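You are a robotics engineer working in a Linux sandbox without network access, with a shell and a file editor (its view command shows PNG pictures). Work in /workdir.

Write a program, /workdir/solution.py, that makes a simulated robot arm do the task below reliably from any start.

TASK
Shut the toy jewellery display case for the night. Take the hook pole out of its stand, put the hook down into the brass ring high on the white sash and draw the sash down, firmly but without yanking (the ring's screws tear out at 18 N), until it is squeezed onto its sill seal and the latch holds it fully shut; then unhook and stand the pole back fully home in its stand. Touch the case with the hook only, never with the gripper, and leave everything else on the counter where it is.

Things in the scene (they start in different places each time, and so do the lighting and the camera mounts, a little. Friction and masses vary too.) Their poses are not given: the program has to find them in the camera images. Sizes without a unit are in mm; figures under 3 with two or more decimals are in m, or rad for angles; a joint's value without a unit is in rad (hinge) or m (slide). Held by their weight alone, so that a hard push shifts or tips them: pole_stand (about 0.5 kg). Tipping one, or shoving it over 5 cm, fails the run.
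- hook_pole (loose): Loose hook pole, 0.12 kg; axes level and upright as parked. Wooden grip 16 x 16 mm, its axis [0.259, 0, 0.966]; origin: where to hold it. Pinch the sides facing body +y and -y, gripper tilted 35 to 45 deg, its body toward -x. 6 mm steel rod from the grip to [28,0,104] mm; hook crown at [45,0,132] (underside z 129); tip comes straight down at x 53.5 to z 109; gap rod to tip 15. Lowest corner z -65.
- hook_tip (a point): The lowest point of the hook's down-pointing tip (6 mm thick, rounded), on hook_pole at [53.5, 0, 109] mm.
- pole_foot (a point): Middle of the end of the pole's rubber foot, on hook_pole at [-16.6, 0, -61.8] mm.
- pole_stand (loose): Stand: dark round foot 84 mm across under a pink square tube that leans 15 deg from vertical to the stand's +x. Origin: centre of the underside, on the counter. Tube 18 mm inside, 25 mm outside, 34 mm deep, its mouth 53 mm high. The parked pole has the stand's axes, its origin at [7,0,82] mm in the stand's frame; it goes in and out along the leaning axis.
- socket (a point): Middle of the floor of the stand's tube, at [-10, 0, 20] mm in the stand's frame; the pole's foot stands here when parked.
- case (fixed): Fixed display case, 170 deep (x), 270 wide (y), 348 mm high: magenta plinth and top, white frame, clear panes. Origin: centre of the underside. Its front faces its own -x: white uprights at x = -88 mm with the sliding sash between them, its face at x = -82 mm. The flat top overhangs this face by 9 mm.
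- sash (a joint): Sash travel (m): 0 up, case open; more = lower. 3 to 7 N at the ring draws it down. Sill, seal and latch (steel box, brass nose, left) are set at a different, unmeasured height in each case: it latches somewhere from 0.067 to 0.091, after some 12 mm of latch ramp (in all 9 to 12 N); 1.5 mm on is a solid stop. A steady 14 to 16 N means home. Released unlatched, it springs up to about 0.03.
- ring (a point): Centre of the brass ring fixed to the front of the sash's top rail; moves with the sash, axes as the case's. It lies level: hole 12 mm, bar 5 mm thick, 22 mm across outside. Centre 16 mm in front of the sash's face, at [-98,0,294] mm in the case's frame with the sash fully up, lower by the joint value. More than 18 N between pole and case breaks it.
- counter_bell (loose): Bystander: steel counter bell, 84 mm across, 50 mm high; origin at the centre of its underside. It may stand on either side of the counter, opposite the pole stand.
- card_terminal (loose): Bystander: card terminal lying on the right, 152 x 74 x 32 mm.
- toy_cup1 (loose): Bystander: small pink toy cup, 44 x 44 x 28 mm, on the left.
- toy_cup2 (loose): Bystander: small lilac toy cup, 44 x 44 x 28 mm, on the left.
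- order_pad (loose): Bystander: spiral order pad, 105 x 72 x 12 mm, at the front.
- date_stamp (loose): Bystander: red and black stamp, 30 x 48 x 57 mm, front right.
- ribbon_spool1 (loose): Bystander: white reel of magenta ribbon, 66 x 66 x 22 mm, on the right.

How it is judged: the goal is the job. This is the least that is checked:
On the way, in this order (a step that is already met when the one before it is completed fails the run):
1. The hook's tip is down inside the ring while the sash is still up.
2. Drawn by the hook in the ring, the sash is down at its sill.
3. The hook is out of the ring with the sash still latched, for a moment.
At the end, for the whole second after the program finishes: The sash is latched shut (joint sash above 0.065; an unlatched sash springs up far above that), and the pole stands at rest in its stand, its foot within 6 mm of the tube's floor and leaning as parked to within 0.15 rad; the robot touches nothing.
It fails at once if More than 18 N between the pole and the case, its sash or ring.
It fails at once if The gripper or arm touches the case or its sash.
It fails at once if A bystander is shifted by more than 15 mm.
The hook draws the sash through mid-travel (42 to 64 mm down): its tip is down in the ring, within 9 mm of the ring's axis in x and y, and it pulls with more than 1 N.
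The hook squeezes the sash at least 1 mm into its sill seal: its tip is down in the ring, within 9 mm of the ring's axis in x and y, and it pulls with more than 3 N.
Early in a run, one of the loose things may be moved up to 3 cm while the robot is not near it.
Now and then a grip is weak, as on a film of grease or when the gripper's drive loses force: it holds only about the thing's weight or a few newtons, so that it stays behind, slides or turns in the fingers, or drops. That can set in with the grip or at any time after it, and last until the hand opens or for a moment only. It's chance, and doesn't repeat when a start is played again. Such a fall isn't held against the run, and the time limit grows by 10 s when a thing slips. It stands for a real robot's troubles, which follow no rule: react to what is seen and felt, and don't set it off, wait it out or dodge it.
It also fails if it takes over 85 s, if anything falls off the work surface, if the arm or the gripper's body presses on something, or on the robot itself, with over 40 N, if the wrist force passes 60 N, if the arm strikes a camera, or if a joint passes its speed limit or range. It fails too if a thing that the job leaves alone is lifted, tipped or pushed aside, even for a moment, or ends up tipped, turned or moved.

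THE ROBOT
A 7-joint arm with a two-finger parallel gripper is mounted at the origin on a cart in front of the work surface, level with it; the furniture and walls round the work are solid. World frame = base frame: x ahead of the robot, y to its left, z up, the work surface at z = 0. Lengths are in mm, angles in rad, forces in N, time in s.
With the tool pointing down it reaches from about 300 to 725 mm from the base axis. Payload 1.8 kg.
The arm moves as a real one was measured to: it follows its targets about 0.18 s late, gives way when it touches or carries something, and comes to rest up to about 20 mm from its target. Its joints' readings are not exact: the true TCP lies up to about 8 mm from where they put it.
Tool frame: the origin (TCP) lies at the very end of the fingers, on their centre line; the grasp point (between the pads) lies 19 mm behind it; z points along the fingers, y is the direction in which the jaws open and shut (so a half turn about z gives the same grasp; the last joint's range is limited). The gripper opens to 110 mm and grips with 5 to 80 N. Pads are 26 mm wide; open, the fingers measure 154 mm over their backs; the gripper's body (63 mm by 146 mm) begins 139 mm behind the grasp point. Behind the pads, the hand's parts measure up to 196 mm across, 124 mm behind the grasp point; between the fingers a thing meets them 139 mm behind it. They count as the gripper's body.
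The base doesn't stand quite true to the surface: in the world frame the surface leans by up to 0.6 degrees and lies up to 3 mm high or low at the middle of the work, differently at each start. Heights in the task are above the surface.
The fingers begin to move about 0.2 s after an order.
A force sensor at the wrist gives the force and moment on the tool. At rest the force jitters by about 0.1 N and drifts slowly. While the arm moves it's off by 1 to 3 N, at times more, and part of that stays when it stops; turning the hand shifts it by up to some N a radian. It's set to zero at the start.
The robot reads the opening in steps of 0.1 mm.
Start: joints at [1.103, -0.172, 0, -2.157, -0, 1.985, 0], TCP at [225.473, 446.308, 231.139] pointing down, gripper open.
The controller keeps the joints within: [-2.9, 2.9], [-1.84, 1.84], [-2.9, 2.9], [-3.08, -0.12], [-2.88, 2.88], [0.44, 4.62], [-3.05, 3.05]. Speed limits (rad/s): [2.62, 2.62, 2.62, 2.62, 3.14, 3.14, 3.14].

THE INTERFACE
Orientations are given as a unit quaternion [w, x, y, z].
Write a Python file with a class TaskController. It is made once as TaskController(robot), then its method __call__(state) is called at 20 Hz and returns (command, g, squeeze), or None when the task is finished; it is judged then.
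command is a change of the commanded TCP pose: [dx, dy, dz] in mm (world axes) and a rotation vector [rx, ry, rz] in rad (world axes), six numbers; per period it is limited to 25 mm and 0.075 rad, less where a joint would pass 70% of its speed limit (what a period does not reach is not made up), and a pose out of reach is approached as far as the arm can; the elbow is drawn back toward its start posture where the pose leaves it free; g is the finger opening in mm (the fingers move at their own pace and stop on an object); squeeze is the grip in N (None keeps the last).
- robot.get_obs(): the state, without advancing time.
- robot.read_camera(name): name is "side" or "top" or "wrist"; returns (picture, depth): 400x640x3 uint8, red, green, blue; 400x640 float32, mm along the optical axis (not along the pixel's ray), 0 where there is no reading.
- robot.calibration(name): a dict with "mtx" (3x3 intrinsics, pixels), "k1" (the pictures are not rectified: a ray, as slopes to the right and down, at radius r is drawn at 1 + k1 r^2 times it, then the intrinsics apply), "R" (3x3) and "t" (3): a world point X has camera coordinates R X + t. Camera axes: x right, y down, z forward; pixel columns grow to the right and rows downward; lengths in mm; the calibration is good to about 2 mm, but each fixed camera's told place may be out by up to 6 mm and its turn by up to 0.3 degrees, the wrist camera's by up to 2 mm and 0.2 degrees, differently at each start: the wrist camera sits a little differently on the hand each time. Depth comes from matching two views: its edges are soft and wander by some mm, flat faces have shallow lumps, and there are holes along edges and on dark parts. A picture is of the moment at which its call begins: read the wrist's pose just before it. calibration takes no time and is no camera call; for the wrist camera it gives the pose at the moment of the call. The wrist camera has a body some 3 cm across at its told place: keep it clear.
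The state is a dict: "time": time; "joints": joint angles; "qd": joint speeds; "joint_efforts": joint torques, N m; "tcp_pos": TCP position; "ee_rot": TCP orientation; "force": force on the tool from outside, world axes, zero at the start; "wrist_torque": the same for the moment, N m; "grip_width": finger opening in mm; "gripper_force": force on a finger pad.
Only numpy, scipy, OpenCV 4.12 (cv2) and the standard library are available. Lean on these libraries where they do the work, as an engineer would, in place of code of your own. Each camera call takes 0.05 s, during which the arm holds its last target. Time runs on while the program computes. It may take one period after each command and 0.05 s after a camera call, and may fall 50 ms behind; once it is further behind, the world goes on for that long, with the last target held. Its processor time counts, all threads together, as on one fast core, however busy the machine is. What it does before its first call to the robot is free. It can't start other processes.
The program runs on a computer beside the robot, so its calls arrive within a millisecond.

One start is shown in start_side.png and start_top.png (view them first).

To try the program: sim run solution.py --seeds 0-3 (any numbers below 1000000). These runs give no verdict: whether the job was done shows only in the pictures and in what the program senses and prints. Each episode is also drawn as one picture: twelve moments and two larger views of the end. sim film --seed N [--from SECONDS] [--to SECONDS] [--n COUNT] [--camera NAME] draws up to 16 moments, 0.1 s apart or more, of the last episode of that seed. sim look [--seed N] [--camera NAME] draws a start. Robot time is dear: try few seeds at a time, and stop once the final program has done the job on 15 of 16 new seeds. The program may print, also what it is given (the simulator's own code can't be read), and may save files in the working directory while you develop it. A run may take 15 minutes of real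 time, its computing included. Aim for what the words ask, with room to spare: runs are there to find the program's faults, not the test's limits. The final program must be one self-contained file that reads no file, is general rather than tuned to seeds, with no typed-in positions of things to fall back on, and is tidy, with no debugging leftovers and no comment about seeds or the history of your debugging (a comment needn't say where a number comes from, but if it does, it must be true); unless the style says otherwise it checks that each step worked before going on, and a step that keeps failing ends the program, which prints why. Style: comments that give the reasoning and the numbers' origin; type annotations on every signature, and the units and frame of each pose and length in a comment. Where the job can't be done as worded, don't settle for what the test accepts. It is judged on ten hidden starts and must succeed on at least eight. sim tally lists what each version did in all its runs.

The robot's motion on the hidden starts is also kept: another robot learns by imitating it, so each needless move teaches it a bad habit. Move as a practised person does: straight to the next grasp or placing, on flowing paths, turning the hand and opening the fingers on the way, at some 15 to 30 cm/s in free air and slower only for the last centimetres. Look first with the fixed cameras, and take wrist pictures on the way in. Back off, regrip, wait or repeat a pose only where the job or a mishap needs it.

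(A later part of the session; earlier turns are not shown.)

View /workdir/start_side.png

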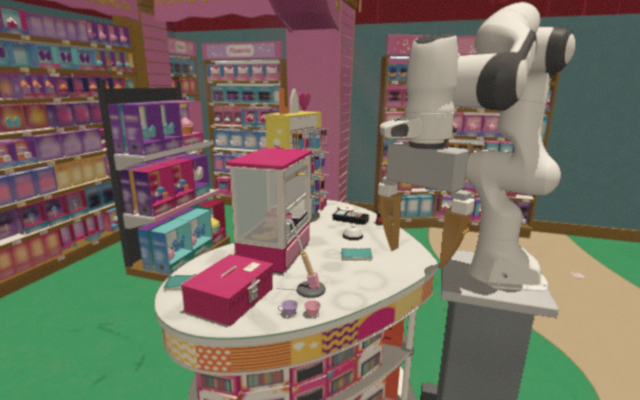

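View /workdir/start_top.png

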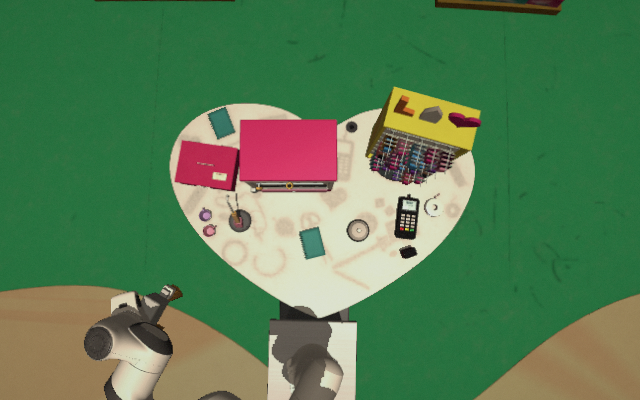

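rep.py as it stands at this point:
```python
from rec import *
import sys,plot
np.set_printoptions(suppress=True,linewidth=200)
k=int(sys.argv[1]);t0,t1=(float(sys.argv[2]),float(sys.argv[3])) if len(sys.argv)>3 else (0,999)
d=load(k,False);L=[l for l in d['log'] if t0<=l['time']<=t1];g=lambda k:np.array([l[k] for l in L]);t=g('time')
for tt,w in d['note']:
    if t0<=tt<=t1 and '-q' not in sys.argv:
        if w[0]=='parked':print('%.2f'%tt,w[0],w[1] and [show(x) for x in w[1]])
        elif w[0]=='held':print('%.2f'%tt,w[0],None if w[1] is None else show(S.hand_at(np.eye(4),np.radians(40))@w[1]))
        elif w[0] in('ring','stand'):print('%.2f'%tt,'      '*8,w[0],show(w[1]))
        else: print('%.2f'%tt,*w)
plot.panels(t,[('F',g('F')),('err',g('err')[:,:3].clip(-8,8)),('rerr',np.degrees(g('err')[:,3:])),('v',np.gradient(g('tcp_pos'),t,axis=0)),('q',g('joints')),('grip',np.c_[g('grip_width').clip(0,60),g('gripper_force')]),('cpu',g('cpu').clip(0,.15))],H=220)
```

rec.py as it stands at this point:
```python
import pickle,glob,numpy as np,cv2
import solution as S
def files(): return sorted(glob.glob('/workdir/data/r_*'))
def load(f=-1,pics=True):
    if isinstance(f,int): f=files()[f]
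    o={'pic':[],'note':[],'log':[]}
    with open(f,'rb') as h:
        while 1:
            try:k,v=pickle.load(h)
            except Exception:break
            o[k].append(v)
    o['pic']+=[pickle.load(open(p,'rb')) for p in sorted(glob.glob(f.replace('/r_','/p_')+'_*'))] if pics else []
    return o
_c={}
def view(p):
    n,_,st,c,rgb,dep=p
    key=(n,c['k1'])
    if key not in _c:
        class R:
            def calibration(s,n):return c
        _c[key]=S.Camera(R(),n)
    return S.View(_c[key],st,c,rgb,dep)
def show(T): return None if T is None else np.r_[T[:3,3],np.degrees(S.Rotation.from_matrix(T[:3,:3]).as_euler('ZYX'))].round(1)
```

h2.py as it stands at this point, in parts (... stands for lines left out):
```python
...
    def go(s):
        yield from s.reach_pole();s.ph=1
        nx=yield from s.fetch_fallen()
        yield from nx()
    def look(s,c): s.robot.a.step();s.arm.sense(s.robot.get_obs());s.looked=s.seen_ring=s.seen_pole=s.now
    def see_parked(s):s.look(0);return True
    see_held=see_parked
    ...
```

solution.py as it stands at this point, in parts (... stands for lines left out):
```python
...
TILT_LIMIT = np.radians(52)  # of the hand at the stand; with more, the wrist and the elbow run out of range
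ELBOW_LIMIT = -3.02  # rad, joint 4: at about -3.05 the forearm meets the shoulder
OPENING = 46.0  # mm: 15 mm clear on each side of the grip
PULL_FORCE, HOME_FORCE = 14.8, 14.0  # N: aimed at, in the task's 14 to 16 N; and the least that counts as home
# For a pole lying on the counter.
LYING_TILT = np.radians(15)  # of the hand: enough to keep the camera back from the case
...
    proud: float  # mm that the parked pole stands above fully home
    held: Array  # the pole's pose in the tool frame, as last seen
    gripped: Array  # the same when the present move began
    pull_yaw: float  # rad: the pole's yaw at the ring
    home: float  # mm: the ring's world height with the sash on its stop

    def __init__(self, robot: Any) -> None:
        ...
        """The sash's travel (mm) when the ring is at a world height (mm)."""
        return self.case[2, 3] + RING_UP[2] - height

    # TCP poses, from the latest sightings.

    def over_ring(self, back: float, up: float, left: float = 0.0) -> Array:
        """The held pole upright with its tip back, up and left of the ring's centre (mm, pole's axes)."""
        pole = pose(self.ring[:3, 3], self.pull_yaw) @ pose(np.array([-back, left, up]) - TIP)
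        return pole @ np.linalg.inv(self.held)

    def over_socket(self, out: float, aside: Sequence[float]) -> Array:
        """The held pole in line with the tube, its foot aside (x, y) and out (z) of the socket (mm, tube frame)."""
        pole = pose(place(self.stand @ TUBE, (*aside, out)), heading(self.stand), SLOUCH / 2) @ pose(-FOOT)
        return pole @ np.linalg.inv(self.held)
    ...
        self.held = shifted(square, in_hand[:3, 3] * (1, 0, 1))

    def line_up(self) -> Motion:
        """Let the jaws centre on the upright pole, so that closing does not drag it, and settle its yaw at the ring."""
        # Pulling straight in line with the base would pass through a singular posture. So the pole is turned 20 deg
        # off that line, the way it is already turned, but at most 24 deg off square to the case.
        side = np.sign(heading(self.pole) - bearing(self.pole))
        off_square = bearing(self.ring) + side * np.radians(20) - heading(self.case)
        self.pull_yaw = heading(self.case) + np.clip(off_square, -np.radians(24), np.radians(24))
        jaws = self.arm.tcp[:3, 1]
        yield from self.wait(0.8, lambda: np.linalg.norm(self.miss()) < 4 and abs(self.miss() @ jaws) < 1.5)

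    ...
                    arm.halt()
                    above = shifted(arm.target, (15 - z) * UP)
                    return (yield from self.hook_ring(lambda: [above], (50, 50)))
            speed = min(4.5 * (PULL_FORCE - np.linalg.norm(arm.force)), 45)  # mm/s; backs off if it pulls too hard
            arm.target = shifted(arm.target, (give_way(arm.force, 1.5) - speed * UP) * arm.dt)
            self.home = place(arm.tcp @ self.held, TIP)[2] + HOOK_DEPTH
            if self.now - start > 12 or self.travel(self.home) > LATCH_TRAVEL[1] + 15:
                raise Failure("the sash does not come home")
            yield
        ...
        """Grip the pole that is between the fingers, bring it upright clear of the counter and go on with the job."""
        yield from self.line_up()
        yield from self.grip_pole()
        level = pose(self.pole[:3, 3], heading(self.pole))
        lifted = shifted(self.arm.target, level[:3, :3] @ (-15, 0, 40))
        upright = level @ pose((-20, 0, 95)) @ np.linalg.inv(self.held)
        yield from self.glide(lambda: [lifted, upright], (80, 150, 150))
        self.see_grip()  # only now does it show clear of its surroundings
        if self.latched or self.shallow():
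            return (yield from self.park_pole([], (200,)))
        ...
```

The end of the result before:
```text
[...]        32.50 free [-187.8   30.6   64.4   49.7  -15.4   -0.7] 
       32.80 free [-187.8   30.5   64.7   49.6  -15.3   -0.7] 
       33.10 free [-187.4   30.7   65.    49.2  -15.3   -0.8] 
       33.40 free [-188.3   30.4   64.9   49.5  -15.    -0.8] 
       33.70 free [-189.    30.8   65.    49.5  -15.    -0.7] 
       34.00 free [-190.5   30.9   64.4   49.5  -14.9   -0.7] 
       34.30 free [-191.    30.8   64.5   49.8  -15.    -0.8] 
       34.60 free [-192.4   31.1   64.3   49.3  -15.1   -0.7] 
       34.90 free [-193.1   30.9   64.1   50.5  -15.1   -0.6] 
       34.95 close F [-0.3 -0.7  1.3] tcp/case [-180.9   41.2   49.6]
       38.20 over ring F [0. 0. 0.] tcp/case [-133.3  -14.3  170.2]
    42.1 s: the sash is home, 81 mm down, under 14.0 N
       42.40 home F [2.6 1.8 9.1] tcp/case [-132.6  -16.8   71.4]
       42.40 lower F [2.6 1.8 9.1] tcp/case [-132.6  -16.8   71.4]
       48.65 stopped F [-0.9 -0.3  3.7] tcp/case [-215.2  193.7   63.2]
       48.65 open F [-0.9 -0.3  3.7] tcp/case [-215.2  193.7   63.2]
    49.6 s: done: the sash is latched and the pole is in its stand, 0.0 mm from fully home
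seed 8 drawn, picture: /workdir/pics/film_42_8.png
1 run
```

```bash
cd /workdir && OMP_NUM_THREADS=1 python rep.py -2 32 48 -q; cp v.png v3.png; OMP_NUM_THREADS=1 python rep.py -1 35 50 -q; OMP_NUM_THREADS=1 python - <<'EOF'
from rec import *
for k in (-2,-1,22,23,25,26,29):
    L=load(k,False)['log'];F=np.array([np.linalg.norm(l['force']) for l in L]);G=np.array([np.linalg.norm(l['F']) for l in L]);i=F.argmax();print(k,L[i]['time'],F.max().round(1),G.max().round(1),(L[i]['force']-L[i]['F']).round(1))
cv2.imwrite('v.png',np.hstack([cv2.resize(cv2.imread(f)[:1100],None,fx=.62,fy=.8,interpolation=cv2.INTER_AREA) for f in('v3.png','v.png')]))
EOF
```

View /workdir/v.png

```text
-2 39.1083 17.1 17.7 [ 0.5  0.5 -0.3]
-1 42.15 14.9 16.3 [ 0.7  0.6 -1.6]
22 15.125 13.3 14.7 [-0.6 -0.2 -1.4]
23 14.3167 13.4 14.8 [-0.4 -0.1 -1.2]
25 21.8833 12.9 14.2 [-0.8  0.2 -1.3]
26 14.4 13.0 14.5 [-0.2 -0.1 -1.5]
29 12.8917 12.6 14.3 [ 0.8  0.  -1.8]
```

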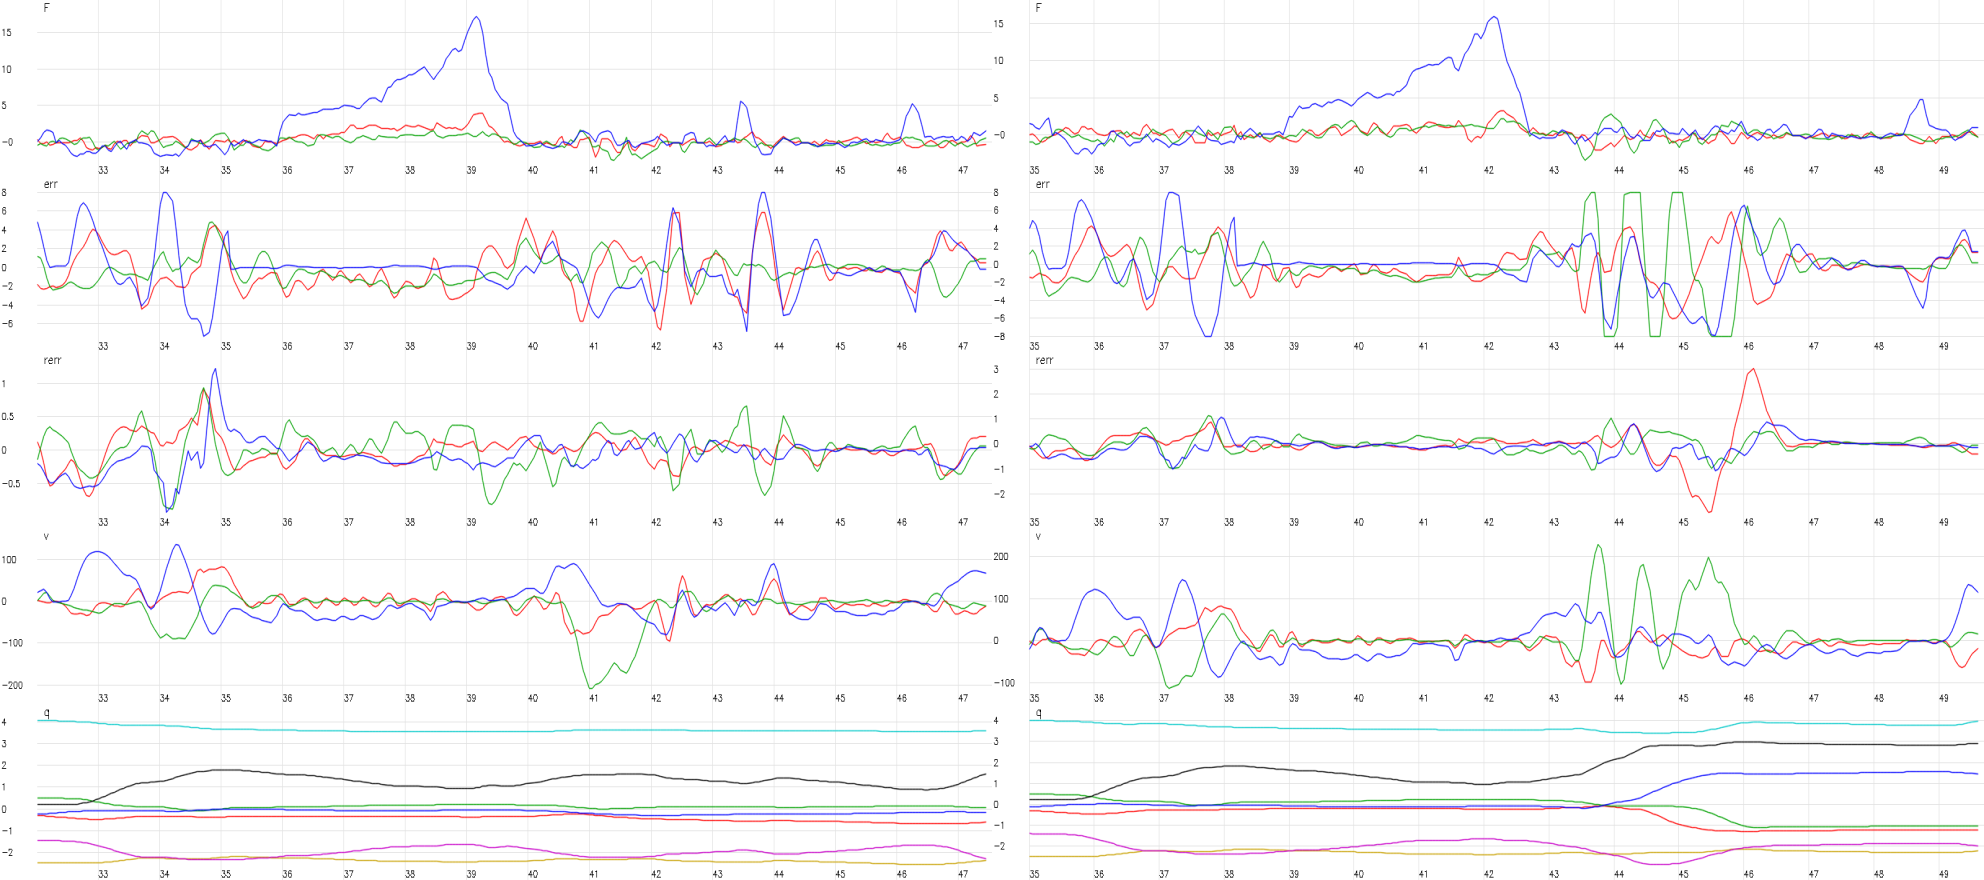

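```bash
cd /workdir && python - <<'EOF'
s=open('solution.py').read()
def rep(a,b):
    global s
    assert s.count(a)==1,a
    s=s.replace(a,b)
rep('''        """Let the jaws centre on the upright pole, so that closing does not drag it, and settle its yaw at the ring."""
        # Pulling straight in line with the base would pass through a singular posture. So the pole is turned 20 deg
        # off that line, the way it is already turned, but at most 24 deg off square to the case.
        side = np.sign(heading(self.pole) - bearing(self.pole))
        off_square = bearing(self.ring) + side * np.radians(20) - heading(self.case)
        self.pull_yaw = heading(self.case) + np.clip(off_square, -np.radians(24), np.radians(24))
''','''        """Let the jaws centre on the pole, so that closing does not drag it or its stand."""
''')
rep("    pull_yaw: float  # rad: the pole's yaw at the ring\n","")
rep('''    def over_ring(self''','''    def pull_yaw(self) -> float:
        """The pole's yaw (rad) at the ring.

        Pulling straight in line with the base would pass through a singular posture. So the pole is turned 20 deg off
        that line, the way it is already turned in its stand, but at most 24 deg off square to the case.
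        """
        side = np.sign(heading(self.stand) - bearing(self.stand))
        off_square = bearing(self.ring) + side * np.radians(20) - heading(self.case)
        return heading(self.case) + np.clip(off_square, -np.radians(24), np.radians(24))

    def over_ring(self''')
rep("pose(self.ring[:3, 3], self.pull_yaw)","pose(self.ring[:3, 3], self.pull_yaw())")
rep("    # TCP poses, from the latest sightings.","    # Where the hand should be, from the latest sightings.")
rep('''        """The held pole upright with its tip''','''        """The TCP pose for the pole upright, its tip''')
rep('''        """The held pole in line with the tube, its foot aside (x, y) and out (z) of the socket (mm, tube frame)."""''','''        """The TCP pose for the pole in line with the tube, its foot at x, y = aside and z = out (mm, tube frame)."""''')
rep("""        level = pose(self.pole[:3, 3], heading(self.pole))
        lifted = shifted(self.arm.target, level[:3, :3] @ (-15, 0, 40))
        upright = level @ pose((-20, 0, 95)) @ np.linalg.inv(self.held)
        yield from self.glide(lambda: [lifted, upright], (80, 150, 150))
""","""        # The hand turns to its usual yaw while it is nearly upright, which keeps the wrist off its singular posture.
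        above = self.pole[:3, 3] + 95 * UP - 30 * self.case[:3, 0]
        lifted = shifted(self.arm.target, 40 * UP - 15 * self.case[:3, 0])
        turning = [hand_at(pose(above, yaw), LYING_TILT) for yaw in (heading(self.pole), self.pull_yaw())]
        upright = pose(above, self.pull_yaw()) @ np.linalg.inv(self.held)
        yield from self.glide(lambda: [lifted, *turning, upright], (80, 150, 200, 200, 200))
""")
rep("PULL_FORCE, HOME_FORCE = 14.8, 14.0  # N: aimed at, in the task's 14 to 16 N; and the least that counts as home","PULL_FORCE, HOME_FORCE = 15.0, 14.0  # N: the middle of the task's 14 to 16 N, and the least that counts as home")
rep("""            speed = min(4.5 * (PULL_FORCE - np.linalg.norm(arm.force)), 45)  # mm/s; backs off if it pulls too hard
            arm.target = shifted(arm.target, (give_way(arm.force, 1.5) - speed * UP) * arm.dt)
            self.home = place(arm.tcp @ self.held, TIP)[2] + HOOK_DEPTH
""","""            # The arm's delay turns speed at the stop into extra force, some 0.3 N per mm/s. So the speed per N that
            # is lacking is cut before the latch ramp can begin. If it pulls too hard, the same law backs off.
            self.home = place(arm.tcp @ self.held, TIP)[2] + HOOK_DEPTH
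            haste = np.interp(self.travel(self.home), (45, 60), (4.5, 2.8))  # mm/s per N
            speed = min(haste * (PULL_FORCE - np.linalg.norm(arm.force)), 45)  # mm/s
            arm.target = shifted(arm.target, (give_way(arm.force, 1.5) - speed * UP) * arm.dt)
""")
open('solution.py','w').write(s)
h=open('h2.py').read().replace("        yield from nx()\n","        nx=yield from nx()\n")
open('h2.py','w').write(h)
EOF
awk 'length>120{print FILENAME": "FNR": "length}' solution.py; OMP_NUM_THREADS=1 python h2.py | cut -c1-230
```

```bash
cd /workdir && sed -n '/^# -* job/,$p' solution.py
```

```text
((699, 16, 1), (-241, -199), (-207, -70, 46), 1, 0) T 32 q4 [-2.89 -2.79 -2.6  -2.74 -2.59] q5 [0.6 0.8 1.5 2.6 2.9] q6 2.0-3.9 q7 2.6 hand [65. 22. 19. 86. 44.] wrist 92 err [ 5.  8.  8. 10. 10.]
((699, 16, 1), (-241, -199), (-207, -70, 46), -1, 1) T 33 q4 [-2.89 -2.61 -2.61 -2.76 -2.63] q5 [0.6 0.8 1.5 2.5 4.8] q6 2.0-3.9 q7 5.5 hand [65. 22. 20. 81. 85.] wrist 92 err [5. 9. 7. 9. 7.]
((699, 16, 1), (-241, -199), (-207, -70, 46), 2, 0) T 31 q4 [-2.89 -2.61 -2.33 -2.84 -2.89] q5 [0.6 0.8 0.8 1.4 0.8] q6 1.8-3.3 q7 2.5 hand [65. 22. 20. 23. 21.] wrist 92 err [ 5.  9.  7. 11. 13.]
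((699, 16, 1), (-241, -199), (-215, 120, -20), 1, 0) T 31 q4 [-2.89 -2.66 -2.6  -2.74 -2.59] q5 [0.6 0.8 1.5 2.6 2.9] q6 2.0-3.9 q7 2.6 hand [80. 22. 20. 86. 44.] wrist 92 err [ 5.  9.  7. 10. 10.]
((699, 16, 1), (-241, -199), (-215, 120, -20), -1, 1) T 36 q4 [-2.89 -2.75 -2.61 -2.76 -2.63] q5 [0.6 0.8 1.5 2.5 4.8] q6 2.0-3.9 q7 5.5 hand [80. 22. 19. 81. 85.] wrist 92 err [5. 7. 7. 9. 7.]
((699, 16, 1), (-241, -199), (-215, 120, -20), 2, 0) T 32 q4 [-2.89 -2.66 -2.34 -2.84 -2.98] q5 [0.6 0.8 0.8 1.4 0.4] q6 1.8-3.3 q7 2.5 hand [80. 22. 20. 23. 22.] wrist 92 err [ 5.  9.  7. 12. 10.]
((699, 16, 1), (-241, -199), (-200, -60, -137), 1, 0) T 31 q4 [-2.89 -2.63 -2.6  -2.74 -2.56] q5 [0.6 0.8 1.5 2.5 2.9] q6 2.0-3.9 q7 2.6 hand [59. 22. 20. 86. 46.] wrist 92 err [ 5.  8.  8.  8. 11.]
((699, 16, 1), (-241, -199), (-200, -60, -137), -1, 1) T 37 q4 [-2.89 -2.63 -2.92 -2.91 -2.93] q5 [0.6 0.8 0.9 0.8 1.7] q6 2.0-3.5 q7 2.0 hand [59. 22. 20. 86. 83.] wrist 92 err [ 5.  8.  8. 11.  9.]
((699, 16, 1), (-241, -199), (-200, -60, -137), 2, 0) T 32 q4 [-2.89 -2.63 -2.34 -2.84 -2.98] q5 [0.6 0.8 0.8 1.4 0.4] q6 1.8-3.3 q7 2.5 hand [59. 22. 20. 24. 22.] wrist 92 err [ 5.  8.  8. 12. 10.]
((745, 80, 5), (-232, 210), (-207, -70, 46), 1, 0) T 32 q4 [-2.54 -2.64 -2.45 -2.68 -2.36] q5 [1.6 0.8 1.5 1.7 2.7] q6 2.0-4.0 q7 3.0 hand [65. 22. 20. 87. 48.] wrist 92 err [4. 7. 8. 6. 7.]
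((745, 80, 5), (-232, 210), (-207, -70, 46), -1, 1) T 33 q4 [-2.54 -2.47 -2.48 -2.7  -2.41] q5 [1.6 0.8 1.5 1.7 2.7] q6 2.0-4.0 q7 2.5 hand [65. 22. 20. 82. 85.] wrist 92 err [ 4.  8.  7.  7. 12.]
((745, 80, 5), (-232, 210), (-207, -70, 46), 2, 0) T 32 q4 [-2.54 -2.47 -2.16 -2.7  -2.7 ] q5 [1.6 0.8 0.7 1.3 1.3] q6 1.8-3.2 q7 2.4 hand [65. 22. 20. 23. 20.] wrist 92 err [ 4.  8.  7.  8. 10.]
((745, 80, 5), (-232, 210), (-215, 120, -20), 1, 0) T 29 q4 [-2.54 -2.5  -2.45 -2.68 -2.36] q5 [1.6 0.8 1.5 1.7 2.7] q6 2.0-4.0 q7 3.0 hand [80. 22. 20. 87. 48.] wrist 92 err [4. 8. 7. 6. 7.]
((745, 80, 5), (-232, 210), (-215, 120, -20), -1, 1) T 34 q4 [-2.54 -2.59 -2.48 -2.7  -2.41] q5 [1.6 0.7 1.5 1.7 2.7] q6 2.0-4.0 q7 2.5 hand [80. 22. 20. 82. 85.] wrist 92 err [ 4.  7.  7.  7. 12.]
((745, 80, 5), (-232, 210), (-215, 120, -20), 2, 0) T 32 q4 [-2.54 -2.5  -2.16 -2.68 -2.78] q5 [1.6 0.8 0.8 1.2 0.6] q6 1.8-3.3 q7 2.4 hand [80. 22. 20. 20. 23.] wrist 92 err [ 4.  8.  7. 11. 10.]
((745, 80, 5), (-232, 210), (-200, -60, -137), 1, 0) T 30 q4 [-2.54 -2.49 -2.45 -2.68 -2.37] q5 [1.6 0.8 1.5 1.7 2.7] q6 2.0-4.0 q7 3.0 hand [59. 22. 20. 87. 49.] wrist 93 err [4. 8. 8. 6. 7.]
((745, 80, 5), (-232, 210), (-200, -60, -137), -1, 1) T 36 q4 [-2.54 -2.49 -2.8  -2.76 -2.66] q5 [1.6 0.8 0.8 1.7 1.6] q6 2.0-3.5 q7 2.5 hand [59. 22. 20. 87. 87.] wrist 93 err [ 4.  8.  8. 10.  7.]
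((745, 80, 5), (-232, 210), (-200, -60, -137), 2, 0) T 33 q4 [-2.54 -2.49 -2.16 -2.69 -2.77] q5 [1.6 0.8 0.8 1.2 0.7] q6 1.8-3.3 q7 2.4 hand [59. 22. 20. 23. 21.] wrist 93 err [ 4.  8.  8. 10. 10.]
```

```text
# ------------------------------------------------------------------------------------------------------------ job

GRASP_TILT = np.radians(35.5)  # low in the task's range, since more tilt folds the elbow further
TILT_LIMIT = np.radians(52)  # of the hand at the stand; with more, the wrist and the elbow run out of range
ELBOW_LIMIT = -3.02  # rad, joint 4: at about -3.05 the forearm meets the shoulder
OPENING = 46.0  # mm: 15 mm clear on each side of the grip
PULL_FORCE, HOME_FORCE = 15.0, 14.0  # N: the middle of the task's 14 to 16 N, and the least that counts as home
# For a pole lying on the counter.
LYING_TILT = np.radians(15)  # of the hand: enough to keep the camera back from the case
LYING_LIFT = 14.0  # mm from the shaft's axis up to the grasp point when the pads' corners just reach the counter
OVER_HOOK = np.radians(-40)  # the hand's tilt, over the hook, that leaves it at 50 deg once the pole stands
# The camera's front, and the corners of the fingertips, the gripper's body and the arm's last link (mm, tool frame).
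HAND_EXTREMES = [(98, -8, -222), *product((-13, 13), (-25, 25), (0,)), *product((-32, 32), (-73, 73), (-158,)),
                 *product((-55, 55), (-55, 55), (-270, -320, -370))]
CLEAR_STRIP = -188.0  # mm, case frame x: as near the case, and as far from the order pad, as the hand can work
ACCELERATION = 600.0  # mm/s^2 along a path
# Where to aim the foot (mm, tube frame x and y) on successive tries: at the centre twice, as a miss also brings new
# pictures, then on a sunflower spiral that is finer than the tube's 2 mm of play.
SEARCH = [(0, 0)] * 2 + [(0.7 * k ** 0.5 * np.cos(2.4 * k), 0.7 * k ** 0.5 * np.sin(2.4 * k)) for k in range(2, 16)]


class Failure(Exception):
    """The job cannot be done; the message says why."""


class Slip(Exception):
    """The pole has moved in the fingers, or the grip is too weak for what it has to do."""


class Unlatched(Exception):
    """The sash follows the hook up."""


def hand_at(grasp: Array, tilt: float, back: float = 0.0, up: float = 0.0) -> Array:
    """The TCP pose with level jaws along a pose's y and the body tilted (rad) from upright toward its -x.

    The grasp point lies at the pose's origin, or level back and straight up from it (mm).
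    """
    return pose(grasp[:3, 3], heading(grasp)) @ pose((-back, 0, up), pitch=-tilt, roll=np.pi) @ pose(-GRASP_POINT)


def give_way(force: Array, band: float) -> Array:
    """The level velocity (mm/s) that relieves a sideways force (N), ignoring a band (N) for the sensor's error."""
    sideways = across(force, UP)
    return 2 * sideways * max(0.0, 1 - band / (np.linalg.norm(sideways) + 1e-9))


class TaskController:
    """Runs the job as a chain of stages. All beliefs are kept in the world frame as the robot reports it."""

    case: Array  # pose, with its origin at the counter's height
    ring: Array  # pose
    stand: Array  # pose
    pole: Array  # pose, while the pole is not in the hand
    proud: float  # mm that the parked pole stands above fully home
    held: Array  # the pole's pose in the tool frame, as last seen
    gripped: Array  # the same when the present move began
    home: float  # mm: the ring's world height with the sash on its stop

    def __init__(self, robot: Any) -> None:
        self.robot = robot
        self.arm = Arm(robot.get_obs())
        self.wrist, self.top = Camera(robot, "wrist"), Camera(robot, "top")
        self.looked = self.seen_ring = self.seen_pole = -np.inf  # s: the last picture, and the last sightings
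        self.yaws: deque[float] = deque(maxlen=6)  # rad: recent sightings of the parked pole
        self.latched = False
        self.mishaps: Counter[str] = Counter()
        self.job = self.shut_case()

    def __call__(self, state: dict) -> tuple[Array, float, float] | None:
        self.arm.sense(state)
        try:
            if state["joints"][3] < ELBOW_LIMIT:
                raise Failure("the arm would have to fold onto itself")
            next(self.job)
        except StopIteration:
            return None
        except Failure as failure:
            self.say(f"giving up: {failure}")
            return None
        return self.arm.command(), self.arm.opening, self.arm.squeeze

    def shut_case(self) -> Motion:
        """The whole job: take_pole, carry_to_ring, draw_sash, unhook, let_go, with a detour after any mishap."""
        self.survey()
        yield from self.reach_pole()
        stage = self.take_pole
        while stage:
            try:
                stage = yield from stage()
            except Slip as slip:
                self.mishap(str(slip))
                stage = self.recover
            except Unlatched:
                self.mishap("the sash did not stay latched")
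                stage = self.pull_again
        self.say(f"done: the sash is latched and the pole is in its stand, {abs(self.proud):.1f} mm from fully home")

    @property
    def now(self) -> float:
        """The robot's time (s)."""
        return self.arm.state["time"]

    def say(self, text: str) -> None:
        """Print a line of the run's report."""
        print(f"{self.now:.1f} s: {text}")

    def mishap(self, what: str) -> None:
        """Report something that calls for another try; the fourth of a kind ends the program."""
        self.say(what)
        self.mishaps[what] += 1
        if self.mishaps[what] > 3:
            raise Failure(f"time after time {what}")

    # Moving.

    def glide(self, plan: Plan, speeds: Sequence[float], watch: Callable[[], bool | None] = lambda: None) -> Motion:
        """Move to the plan's last corner, rounding off the others, unless watch() ends the move by returning True.

        speeds (mm/s) are the limits near the start and near each corner. The path follows the plan as it changes.
        """
        arm, start = self.arm, self.arm.target

        def corners() -> Array:
            """The corners as twists from the start."""
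            return np.array([np.zeros(6)] + [minus(corner, start) for corner in plan()])

        # A quadratic B-spline has no kinks, and runs dead straight between three corners that are in line.
        shape = corners()
        count = len(shape)
        degree = min(2, count - 1)
        knots = np.r_[[0] * degree, np.linspace(0, 1, count - degree + 1), [1] * degree]
        basis, u = BSpline(knots, np.eye(count), degree), np.linspace(0, 1, 200)
        # Time it from rest to rest within the limits; a turn counts as the arc of a point 250 mm away.
        lengths = np.linalg.norm(np.diff(basis(u) @ shape, axis=0) * [1, 1, 1, 250, 250, 250], axis=1) + 1e-6
        path = np.r_[0, np.cumsum(lengths)]
        limit = np.exp(basis(u) @ np.log(speeds))
        limit[[0, -1]] = 0
        speed = np.sqrt((limit ** 2 + 2 * ACCELERATION * np.abs(path[:, None] - path)).min(axis=1))
        times = np.r_[0, np.cumsum(2 * lengths / (speed[1:] + speed[:-1]))]
        clock, pace = 0.0, 1.0
        while not watch():
            fresh = corners()
            shape += (fresh - shape) * arm.dt / 0.2  # a new sighting bends the path over some 0.2 s
            # Near a singular posture the shoulder swings far for a small move, and tracks badly unless slowed.
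            here, ahead = basis(np.interp([clock, clock + PERIOD], times, u)) @ shape
            joint_speed = np.clip(np.interp(clock, times, speed) / 120, 0.6, 1.3)  # rad/s
            pace = min(1, pace + 0.1, joint_speed * PERIOD / (np.abs(arm.inverse @ (ahead - here)).max() + 1e-9))
            clock += arm.dt * pace
            arm.target = plus(start, basis(np.interp(clock, times, u)) @ shape)
            yield
            if clock >= times[-1] and np.abs(fresh[-1, :3] - shape[-1, :3]).max() < 1:
                return

    def wait(self, limit: float, done: Callable[[], bool] = lambda: False) -> Motion:
        """Hold the target until done(), for at most limit (s)."""
        until = self.now + limit
        while self.now < until - 1e-3 and not done():
            yield

    # Looking and feeling.

    def look(self, camera: Camera) -> View:
        """Take a picture, and catch up with the time that it took."""
        view = camera.shoot()
        self.arm.sense(self.robot.get_obs())
        self.looked = self.now
        return view

    def due(self, every: float = 0.25) -> bool:
        """Whether the next picture is due (s). Each holds the target for a period, so they are spaced out."""
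        return self.now - self.looked >= every - 1e-3

    def survey(self) -> None:
        """Find the case and the stand with the top camera."""
        for _ in range(3):
            top = self.look(self.top)
            case, stand = find_case(top), find_stand(top)
            if case is not None and stand is not None:
                self.case, self.ring = case, case @ pose(RING_UP)
                self.stand, self.pole = stand, stand @ pose(PARKED + (3, 0, 0), pitch=SLOUCH)
                return
        raise Failure(f"the top camera does not see the {'case' if case is None else 'stand'}")

    def see_parked(self) -> bool:
        """Look for the pole in its stand, and place the stand by it. Returns whether it was found."""
        found = find_parked(self.look(self.wrist), self.stand)
        if found is None:
            return False
        pole, counter = found
        self.yaws.append(heading(pole))  # so slim a thing gives a noisy yaw
        yaw = float(np.mean(self.yaws))
        self.pole, self.seen_pole = pole @ pose(yaw=yaw - heading(pole)), self.now
        self.proud = pole[2, 3] - counter - PARKED[2]
        ahead = PARKED[0] + 2.5 + self.proud * np.tan(LEAN)  # mm, stand frame x; the slouch adds 2.5 mm
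        self.stand = pose((*pole[:2, 3], counter), yaw) @ pose((-ahead, 0, 0))
        self.case[2, 3] = counter
        return True

    def watch_parked(self) -> None:
        """Keep an eye on the parked pole once the hand is within 260 mm, where the wrist camera takes it in."""
        if self.due() and np.linalg.norm(self.arm.tcp[:2, 3] - self.stand[:2, 3]) < 260:
            self.see_parked()

    def see_held(self) -> View:
        """Look at the pole in the hand. Small changes are smoothed as noise; one unclear picture is let pass."""
        view = self.look(self.wrist)
        held = find_held(view, self.held, self.case)
        if held is not None:
            change = minus(held, self.held)
            noise = np.linalg.norm(change[:3]) < 1.5 and np.linalg.norm(change[3:]) < 0.012
            self.held, self.seen_pole = plus(self.held, 0.3 * change) if noise else held, self.now
        elif self.now - self.seen_pole > 0.4 or self.arm.state["grip_width"] < 10:
            raise Slip("the pole is not where it was held")
        return view

    def see_grip(self) -> None:
        """Check a fresh grip; sliding is measured from how the pole sits now."""
        self.see_held()
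        self.gripped = self.held

    def see_ring(self, view: View, reach: float = 45) -> bool:
        """Look for the ring up to reach (mm) above and below where it was, and place the case by it."""
        ring = find_ring(view, self.ring, reach, view.tcp @ self.held)
        if ring is not None:
            self.ring, self.seen_ring = ring, self.now
            self.case = ring @ pose((-RING_UP[0], 0, self.case[2, 3] - ring[2, 3]))
        return ring is not None

    def weak(self) -> bool:
        """Whether the fingers have lost force; a sound grip reads within 1% of what was ordered."""
        return self.arm.state["gripper_force"] < 0.9 * self.arm.squeeze

    def slid(self) -> float:
        """How far (mm) the grip or the hook has moved in the hand during the present move."""
        ends = np.array([(0, 0, 0), CROWN])
        return float(np.linalg.norm(place(self.held, ends) - place(self.gripped, ends), axis=1).max())

    def shallow(self) -> bool:
        """Whether only the pads' edge has the grip: enough to carry the pole to its stand, but not for the pull."""
        return abs(local(self.held @ SHAFT, GRASP_POINT)[0]) > 9

    def miss(self) -> Array:
        """From the TCP to its target (mm)."""
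        return self.arm.target[:3, 3] - self.arm.tcp[:3, 3]

    def foot(self) -> Array:
        """Where the held pole's foot is (mm, tube frame)."""
        return local(self.stand @ TUBE, place(self.arm.tcp @ self.held, FOOT))

    def tip(self) -> Array:
        """From the ring's centre to the held pole's tip (mm)."""
        return place(self.arm.tcp @ self.held, TIP) - self.ring[:3, 3]

    def hooked(self) -> bool:
        """Whether the held pole's tip is down in the ring."""
        tip = self.tip()
        return bool(np.hypot(*tip[:2]) < 8 and tip[2] < 0)

    def travel(self, height: float) -> float:
        """The sash's travel (mm) when the ring is at a world height (mm)."""
        return self.case[2, 3] + RING_UP[2] - height

    # Where the hand should be, from the latest sightings.

    def pull_yaw(self) -> float:
        """The pole's yaw (rad) at the ring.

        Pulling straight in line with the base would pass through a singular posture. So the pole is turned 20 deg off
        that line, the way it is already turned in its stand, but at most 24 deg off square to the case.
        """
        side = np.sign(heading(self.stand) - bearing(self.stand))
        off_square = bearing(self.ring) + side * np.radians(20) - heading(self.case)
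        return heading(self.case) + np.clip(off_square, -np.radians(24), np.radians(24))

    def over_ring(self, back: float, up: float, left: float = 0.0) -> Array:
        """The TCP pose for the pole upright, its tip back, up and left of the ring's centre (mm, pole's axes)."""
        pole = pose(self.ring[:3, 3], self.pull_yaw()) @ pose(np.array([-back, left, up]) - TIP)
        return pole @ np.linalg.inv(self.held)

    def over_socket(self, out: float, aside: Sequence[float]) -> Array:
        """The TCP pose for the pole in line with the tube, its foot at x, y = aside and z = out (mm, tube frame)."""
        pole = pose(place(self.stand @ TUBE, (*aside, out)), heading(self.stand), SLOUCH / 2) @ pose(-FOOT)
        return pole @ np.linalg.inv(self.held)

    # The stages of the job.

    def reach_pole(self) -> Motion:
        """Swing to the stand and come down on the grip, correcting the path by wrist pictures."""
        start = self.arm.target
        self.arm.opening = OPENING

        def plan() -> list[Array]:
            # The hand tilts only as it comes down, and the half-way corner bows outward: both spare the elbow.
            above = hand_at(self.pole, GRASP_TILT / 2, 40, 110)
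            half = plus(start, minus(above, start) / 2)
            half[:2, 3] *= np.hypot(*above[:2, 3]) / np.hypot(*half[:2, 3])
            return [half, above, hand_at(self.pole, GRASP_TILT - 0.05, 18, 32), hand_at(self.pole, GRASP_TILT)]

        def watch() -> None:
            self.watch_parked()
            if self.arm.tcp[2, 3] < self.pole[2, 3] + 60 and self.now - self.seen_pole > 1.5:
< truncated lines 303-478 >
...  # N, above the sensor's noise: a light touch at the rim, a firmer one on the floor.
            return foot[2] < TUBE_DEPTH + 4 and arm.force @ axis > (2.2 if foot[2] > TUBE_DEPTH - 6 else 3)

        yield from self.glide(plan, speeds, watch)
        arm.halt()

    def let_go(self) -> Stage:
        """Open the hand and check that the pole stands in its tube. Grip it anew if there is work left."""
        yield from self.open_hand(OPENING)
        if self.latched:
            grip = pose(place(self.arm.target, GRASP_POINT), heading(self.stand))
            yield from self.glide(lambda: [hand_at(grip, GRASP_TILT - 0.12, 20, 40)], (150, 150))
        else:
            yield from self.wait(0.2)  # for the pole to settle
        if not any(self.see_parked() for _ in range(3)):
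            return self.fetch_fallen
        if self.latched and self.proud < 3.5:  # mm, of the 6 allowed
            return None
        if self.latched:
            self.mishap("the pole is not fully home")
        yield from self.glide(lambda: [hand_at(self.pole, GRASP_TILT)], (80, 60), self.watch_parked)
        return self.take_pole

    # After a slip. A weak grip may last until the hand opens, so the pole is always given a rest and gripped anew.

    def recover(self) -> Stage:
        """Stop, see where the pole is, and choose the nearest rest for it: the tube or the ring."""
        arm = self.arm
        was_hooked = arm.pulling or self.hooked()
        arm.halt()
        yield from self.wait(0.2)  # the arm's delay
        view = self.look(self.wrist)
        held = find_held(view, self.held, self.case)
        self.held = self.gripped = self.held if held is None else held
        self.see_ring(view, 70)  # the sash may have sprung up
        foot, tip = self.foot(), self.tip()
        if np.abs(foot[:2]).max() < 8 and foot[2] < TUBE_DEPTH - 2:
            return self.seat_pole if held is not None and foot[2] > 10 else self.let_go
        if was_hooked and (held is None or tip[2] < 0):
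            return self.regrip_on_ring
        if held is None or arm.state["grip_width"] < 1.5 or pole_distance(local(held, [GRASP_POINT]))[0] > 15:
            return self.let_go  # it is gone from the fingers, but may have stayed in the tube
        if self.over_socket(0, (0, 0))[2, 2] > -np.cos(TILT_LIMIT):  # turned too far for the arm to hold it upright
            return (yield from self.lay_down(held @ np.linalg.inv(on_its_side(0)), 0))
        # In the air: get the foot above everything on the counter and the hook away from the case, then park.
        near_case = np.linalg.norm(tip) < 80
        rise = max(self.case[2, 3] + 85 - place(arm.tcp @ held, FOOT)[2], 25 if near_case else 0)
        away = shifted(arm.target, rise * UP - (30 if near_case else 0) * self.case[:3, 0])
        return (yield from self.park_pole([away], (100, 150)))

    def hanging(self) -> Array:
        """The pose of the pole hanging free, its crown on the front of the ring's bar."""
        return pose(self.ring[:3, 3], heading(self.case)) @ pose((-8.5, 0, 2.5), pitch=HANG) @ pose(-CROWN)

    def at_hanging(self, along: float) -> Array:
        """The TCP pose for the hanging pole's grip, along (mm) up the shaft from its origin.

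        The grip hangs only some 20 mm before the sash. So the pads take it a little short, and shorter still by the
        plinth, which keeps the fingertips a few mm off the case.
        """
        grip = place(self.hanging() @ SHAFT, (0, 0, along))
        back = np.clip(self.case[2, 3] + PLINTH_TOP + 19 - grip[2], 3, 11)
        return hand_at(pose(grip, heading(self.case)), np.radians(45), back)

    def regrip_on_ring(self) -> Stage:
        """Let the pole hang from the ring, open the hand and grip it again."""
        arm = self.arm

        def watch() -> None:
            if self.due():
                view = self.look(self.wrist)
                if arm.opening:
                    pole = find_free(view, self.hanging(), self.case)
                    held = None if pole is None else np.linalg.inv(view.tcp) @ pole
                else:
                    held = find_held(view, self.held, self.case)
                if held is not None:
                    self.held, self.seen_pole = held, self.now
                self.see_ring(view)

        def ready() -> bool:
            return np.linalg.norm(self.miss()) < 2.5 and self.now - self.seen_pole < 0.5

        if arm.state["grip_width"] > 8:
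            # Ease the pull off so that the sash does not jump, then let the pole swivel in a light grip to where it
            # will hang, so that it does not swing against the case.
            eased = shifted(arm.target, 45 * UP)
            yield from self.glide(lambda: [eased], (35, 35), lambda: watch() or arm.force[2] < 2.8)
            arm.halt()
            arm.squeeze = 5
            along = local(self.held @ SHAFT, GRASP_POINT)[2]
            spare = 3 * (UP - self.case[:3, 0])  # mm up and back, as the hand dips when it lets go
            yield from self.glide(lambda: [shifted(self.at_hanging(along), spare)], (70, 45), watch)
            yield from self.wait(0.6, lambda: np.linalg.norm(self.miss()) < 4)
        yield from self.open_hand(30)
        self.seen_pole = -np.inf
        along = np.clip(self.case[2, 3] + PLINTH_TOP + 20 - self.hanging()[2, 3], 0, 20)  # above the plinth if it can
        yield from self.glide(lambda: [self.at_hanging(along)], (50, 40), watch)
        yield from self.wait(1.2, lambda: watch() or ready())
        if self.now - self.seen_pole > 1:
            return self.fetch_fallen
        self.pole = self.hanging()
        yield from self.grip_pole()
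        self.see_grip()
        arm.zero = arm.zero - POLE_WEIGHT * UP  # the ring was carrying it at the tare
        yield from self.glide(lambda: [self.over_ring(0, 2 - HOOK_DEPTH)], (90, 70), watch)
        return self.unhook if self.latched or self.shallow() else self.draw_sash

    # After a fall. A pole that leans on something, hook down, can be gripped as it is. One that lies flat rests on a
    # side that has to be pinched, so it is taken by the other two, stood on its flat foot and gripped from there.

    def has_room(self, hand: Array) -> bool:
        """Whether the hand, its camera and the wrist are clear of the case at a TCP pose."""
        return case_distance(local(self.case, place(hand, HAND_EXTREMES))).min() > 8

    def come_down(self, lead: list[Array], goal: Array, feel: float = 15) -> Motion:
        """Go by the lead's corners to feel (mm) above the goal (TCP poses), then down to it or to the first touch."""
        arm = self.arm

        def touched() -> bool:
            return arm.force[2] > 2.5

        if not self.has_room(goal):
            raise Failure("the fallen pole lies too close to the case for the gripper")
        yield from self.glide(lambda: lead + [shifted(goal, feel * UP)], [200] * (len(lead) + 1) + [80])
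        yield from self.wait(0.4)  # turning the hand has shifted the force reading
        arm.tare()
        yield from self.glide(lambda: [goal], (20, 20), touched)
        yield from self.wait(0.4, touched)
        arm.halt()

    def fetch_fallen(self) -> Stage:
        """Look down on the counter for the pole and pinch its grip from above."""
        arm = self.arm
        self.mishap("the pole has fallen")
        if not self.latched:  # a free sash is 0 to 30 mm down, which is near enough to find its ring again
            self.ring[2, 3] += self.travel(self.ring[2, 3]) - 20
        short = self.case[2, 3] + 70 - arm.tcp[2, 3]  # mm; the fingers must not sweep the counter
        if short > 0:
            risen = shifted(arm.target, (short + 5) * UP)
            yield from self.glide(lambda: [risen], (150, 150))
        arm.opening = 110  # out of the camera's way
        # It fell between the stand and the ring. A finger or the case may hide it from the first place.
        here, by_stand = local(self.case, [arm.tcp[:3, 3], self.stand[:3, 3]])[:, 1]  # mm, case frame y
        for y in (here, by_stand if abs(here) < 150 else 0):
            yield from self.glide(lambda: [hand_at(self.case @ pose((-240, y, 160)), LYING_TILT)], (200, 200))
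            yield from self.wait(0.3)
            found = find_fallen(self.look(self.wrist), self.case)
            if found:
                break
        else:
            raise Failure("the wrist camera does not find the fallen pole")
        lying, side = found
        arm.opening = 36
        pitch = np.arccos(lying[2, 0]) - LEAN  # of the pole, from upright
        tilt = max(GRASP_TILT - pitch, LYING_TILT)
        if not side and tilt + pitch < np.radians(45):  # the top of the task's range
            hand = hand_at(lying, tilt)
            yield from self.come_down([shifted(hand, 70 * UP)], hand)
            self.pole = lying @ on_its_side(0)
            return self.carry_on
        # Take the first pinch with room for the hand: its place along the shaft (mm) and its tilt.
        steep = 2 * LYING_TILT
        for along, tilt in ((0, tilt), (0, -LYING_TILT), (20, -steep), (-40, steep), (-66, steep)):
            hand = hand_at(lying @ pose((along, 0, LYING_LIFT)), tilt)
            if self.has_room(hand):
                break
        yield from self.come_down([shifted(hand, 70 * UP)], hand)
        yield from self.pinch(SQUEEZE / 2)
        caught = arm.state["grip_width"] > 5
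        if caught and along >= 0:
            return (yield from self.lay_down(np.linalg.inv(hand) @ lying, side))
        if caught:  # by its foot end it can only be drawn out, to be fetched again from there
            drawn = shifted(arm.target, pose(yaw=heading(lying))[:3, :3] @ (-85, 0, 2))
            yield from self.glide(lambda: [drawn], (100, 100))
        yield from self.open_hand(36)
        return self.fetch_fallen

    def lay_down(self, in_hand: Array, side: int) -> Stage:
        """Lay the pole along the case's front, where the hand has room to lean over its hook.

        in_hand and side are as find_fallen tells them, but in the tool frame.
        """
        arm = self.arm
        lying = arm.target @ in_hand
        # With its hook toward the case it needs the least turning later, if the wrist can bring it round that way.
        ahead, left, _ = lying[:3, 0] @ self.case[:3, :3]
        way = -side if abs(side) == 1 and ahead > 0.25 else np.copysign(1, left)
        laid = self.case @ pose((CLEAR_STRIP, -38 * way, 8), way * np.pi / 2)  # centred on the case, axis 8 mm high
        hand = laid @ np.linalg.inv(in_hand)
        # Up above the bystanders and back from the case before the pole is swung round.
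        back, rise = -self.case[:3, 0], max(laid[2, 3] + 85 - lying[2, 3], 25) * UP
        lacking = local(self.case, lying[:3, 3])[0] + 160 - CASE_FRONT  # mm; the hook's end swings at 140 mm
        clear = shifted(arm.target, rise + max(lacking, 30) * back)
        turned = shifted(hand, place(clear, in_hand[:3, 3]) - laid[:3, 3])
        lead = [shifted(arm.target, 0.4 * rise + 20 * back), clear, turned, shifted(hand, 70 * UP)]
        yield from self.come_down(lead, shifted(hand, -6 * UP), 32)  # a hook that points down lands 18 mm early
        yield from self.open_hand(36)
        yield from self.wait(0.4)  # for the pole to settle
        found = find_fallen(self.look(self.wrist), self.case)
        if not found or np.linalg.norm(minus(found[0], laid) * [1, 1, 1, 100, 100, 100]) > 50:
            return self.fetch_fallen
        lying, side = found
        side = -2 * int(way) if side == 2 else side  # hook up: count its half turn so that the hand need not swing
        hand = hand_at(lying @ pose((0, 0, LYING_LIFT - (0 if side else 6))), OVER_HOOK)  # a hook props it up 6 mm
        yield from self.come_down([], hand)
        self.pole = lying @ on_its_side(side)
        return (yield from self.stand_up(hand, lying, side)) if side else self.carry_on

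    def stand_up(self, hand: Array, lying: Array, side: int) -> Stage:
        """Pinch the lying pole, stand it on its foot, and walk the hand round to the proper sides.

        hand is the TCP pose for the pinch; lying and side are as find_fallen tells them.
        """
        arm = self.arm
        yield from self.pinch(SQUEEZE / 2)
        in_hand = np.linalg.inv(hand) @ self.pole
        # The two grips are side quarter turns apart, so each is made half of that off square to the case.
        standing = pose(lying[:3, 3] - 8 * UP, heading(self.case) + side * np.pi / 4, -LEAN) @ pose(-FOOT)
        upright = standing @ np.linalg.inv(in_hand)
        half_up = hand_at(lying, np.radians(15), up=100)  # the hook rises before it is swung past the case
        lead = [shifted(hand, 50 * UP), half_up, shifted(upright, 45 * UP)]
        yield from self.come_down(lead, shifted(upright, -8 * UP))
        self.pole = arm.tcp @ in_hand
        # The least rocking would topple it toward its hook, so the fingers cage it while it settles.
        for opening in np.linspace(15, 23, 24):
            arm.opening = opening
            yield
        yield from self.open_hand(64)
        self.seen_pole = self.now

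        def watch() -> bool:
            pole = find_free(self.look(self.wrist), self.pole, self.case) if self.due() else None
            if pole is not None and (pole @ SHAFT)[2, 2] > np.cos(np.radians(5)):
                self.pole, self.seen_pole = pole, self.now
            return self.now - self.seen_pole > 1

        # Half-way round the hand faces straight out from the base, where it must tilt less to spare the elbow.
        half_round = hand_at(pose(self.pole[:3, 3], heading(self.case)), np.radians(26), 10, 10)
        yield from self.glide(lambda: [half_round], (200, 200), watch)
        yield from self.glide(lambda: [hand_at(self.pole, GRASP_TILT + LEAN)], (200, 120), watch)
        return self.carry_on if self.now - self.seen_pole < 1 else self.fetch_fallen

    def carry_on(self) -> Stage:
        """Grip the pole that is between the fingers, bring it upright clear of the counter and go on with the job."""
        yield from self.line_up()
        yield from self.grip_pole()
        # The hand turns to its usual yaw while it is nearly upright, which keeps the wrist off its singular posture.
        above = self.pole[:3, 3] + 95 * UP - 30 * self.case[:3, 0]
        lifted = shifted(self.arm.target, 40 * UP - 15 * self.case[:3, 0])
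        turning = [hand_at(pose(above, yaw), LYING_TILT) for yaw in (heading(self.pole), self.pull_yaw())]
        upright = pose(above, self.pull_yaw()) @ np.linalg.inv(self.held)
        yield from self.glide(lambda: [lifted, *turning, upright], (80, 150, 200, 200, 200))
        self.see_grip()  # only now does it show clear of its surroundings
        if self.latched or self.shallow():
            return (yield from self.park_pole([], (200,)))
        return (yield from self.hook_ring(lambda: [self.over_ring(60, 42)], (200, 180)))
```

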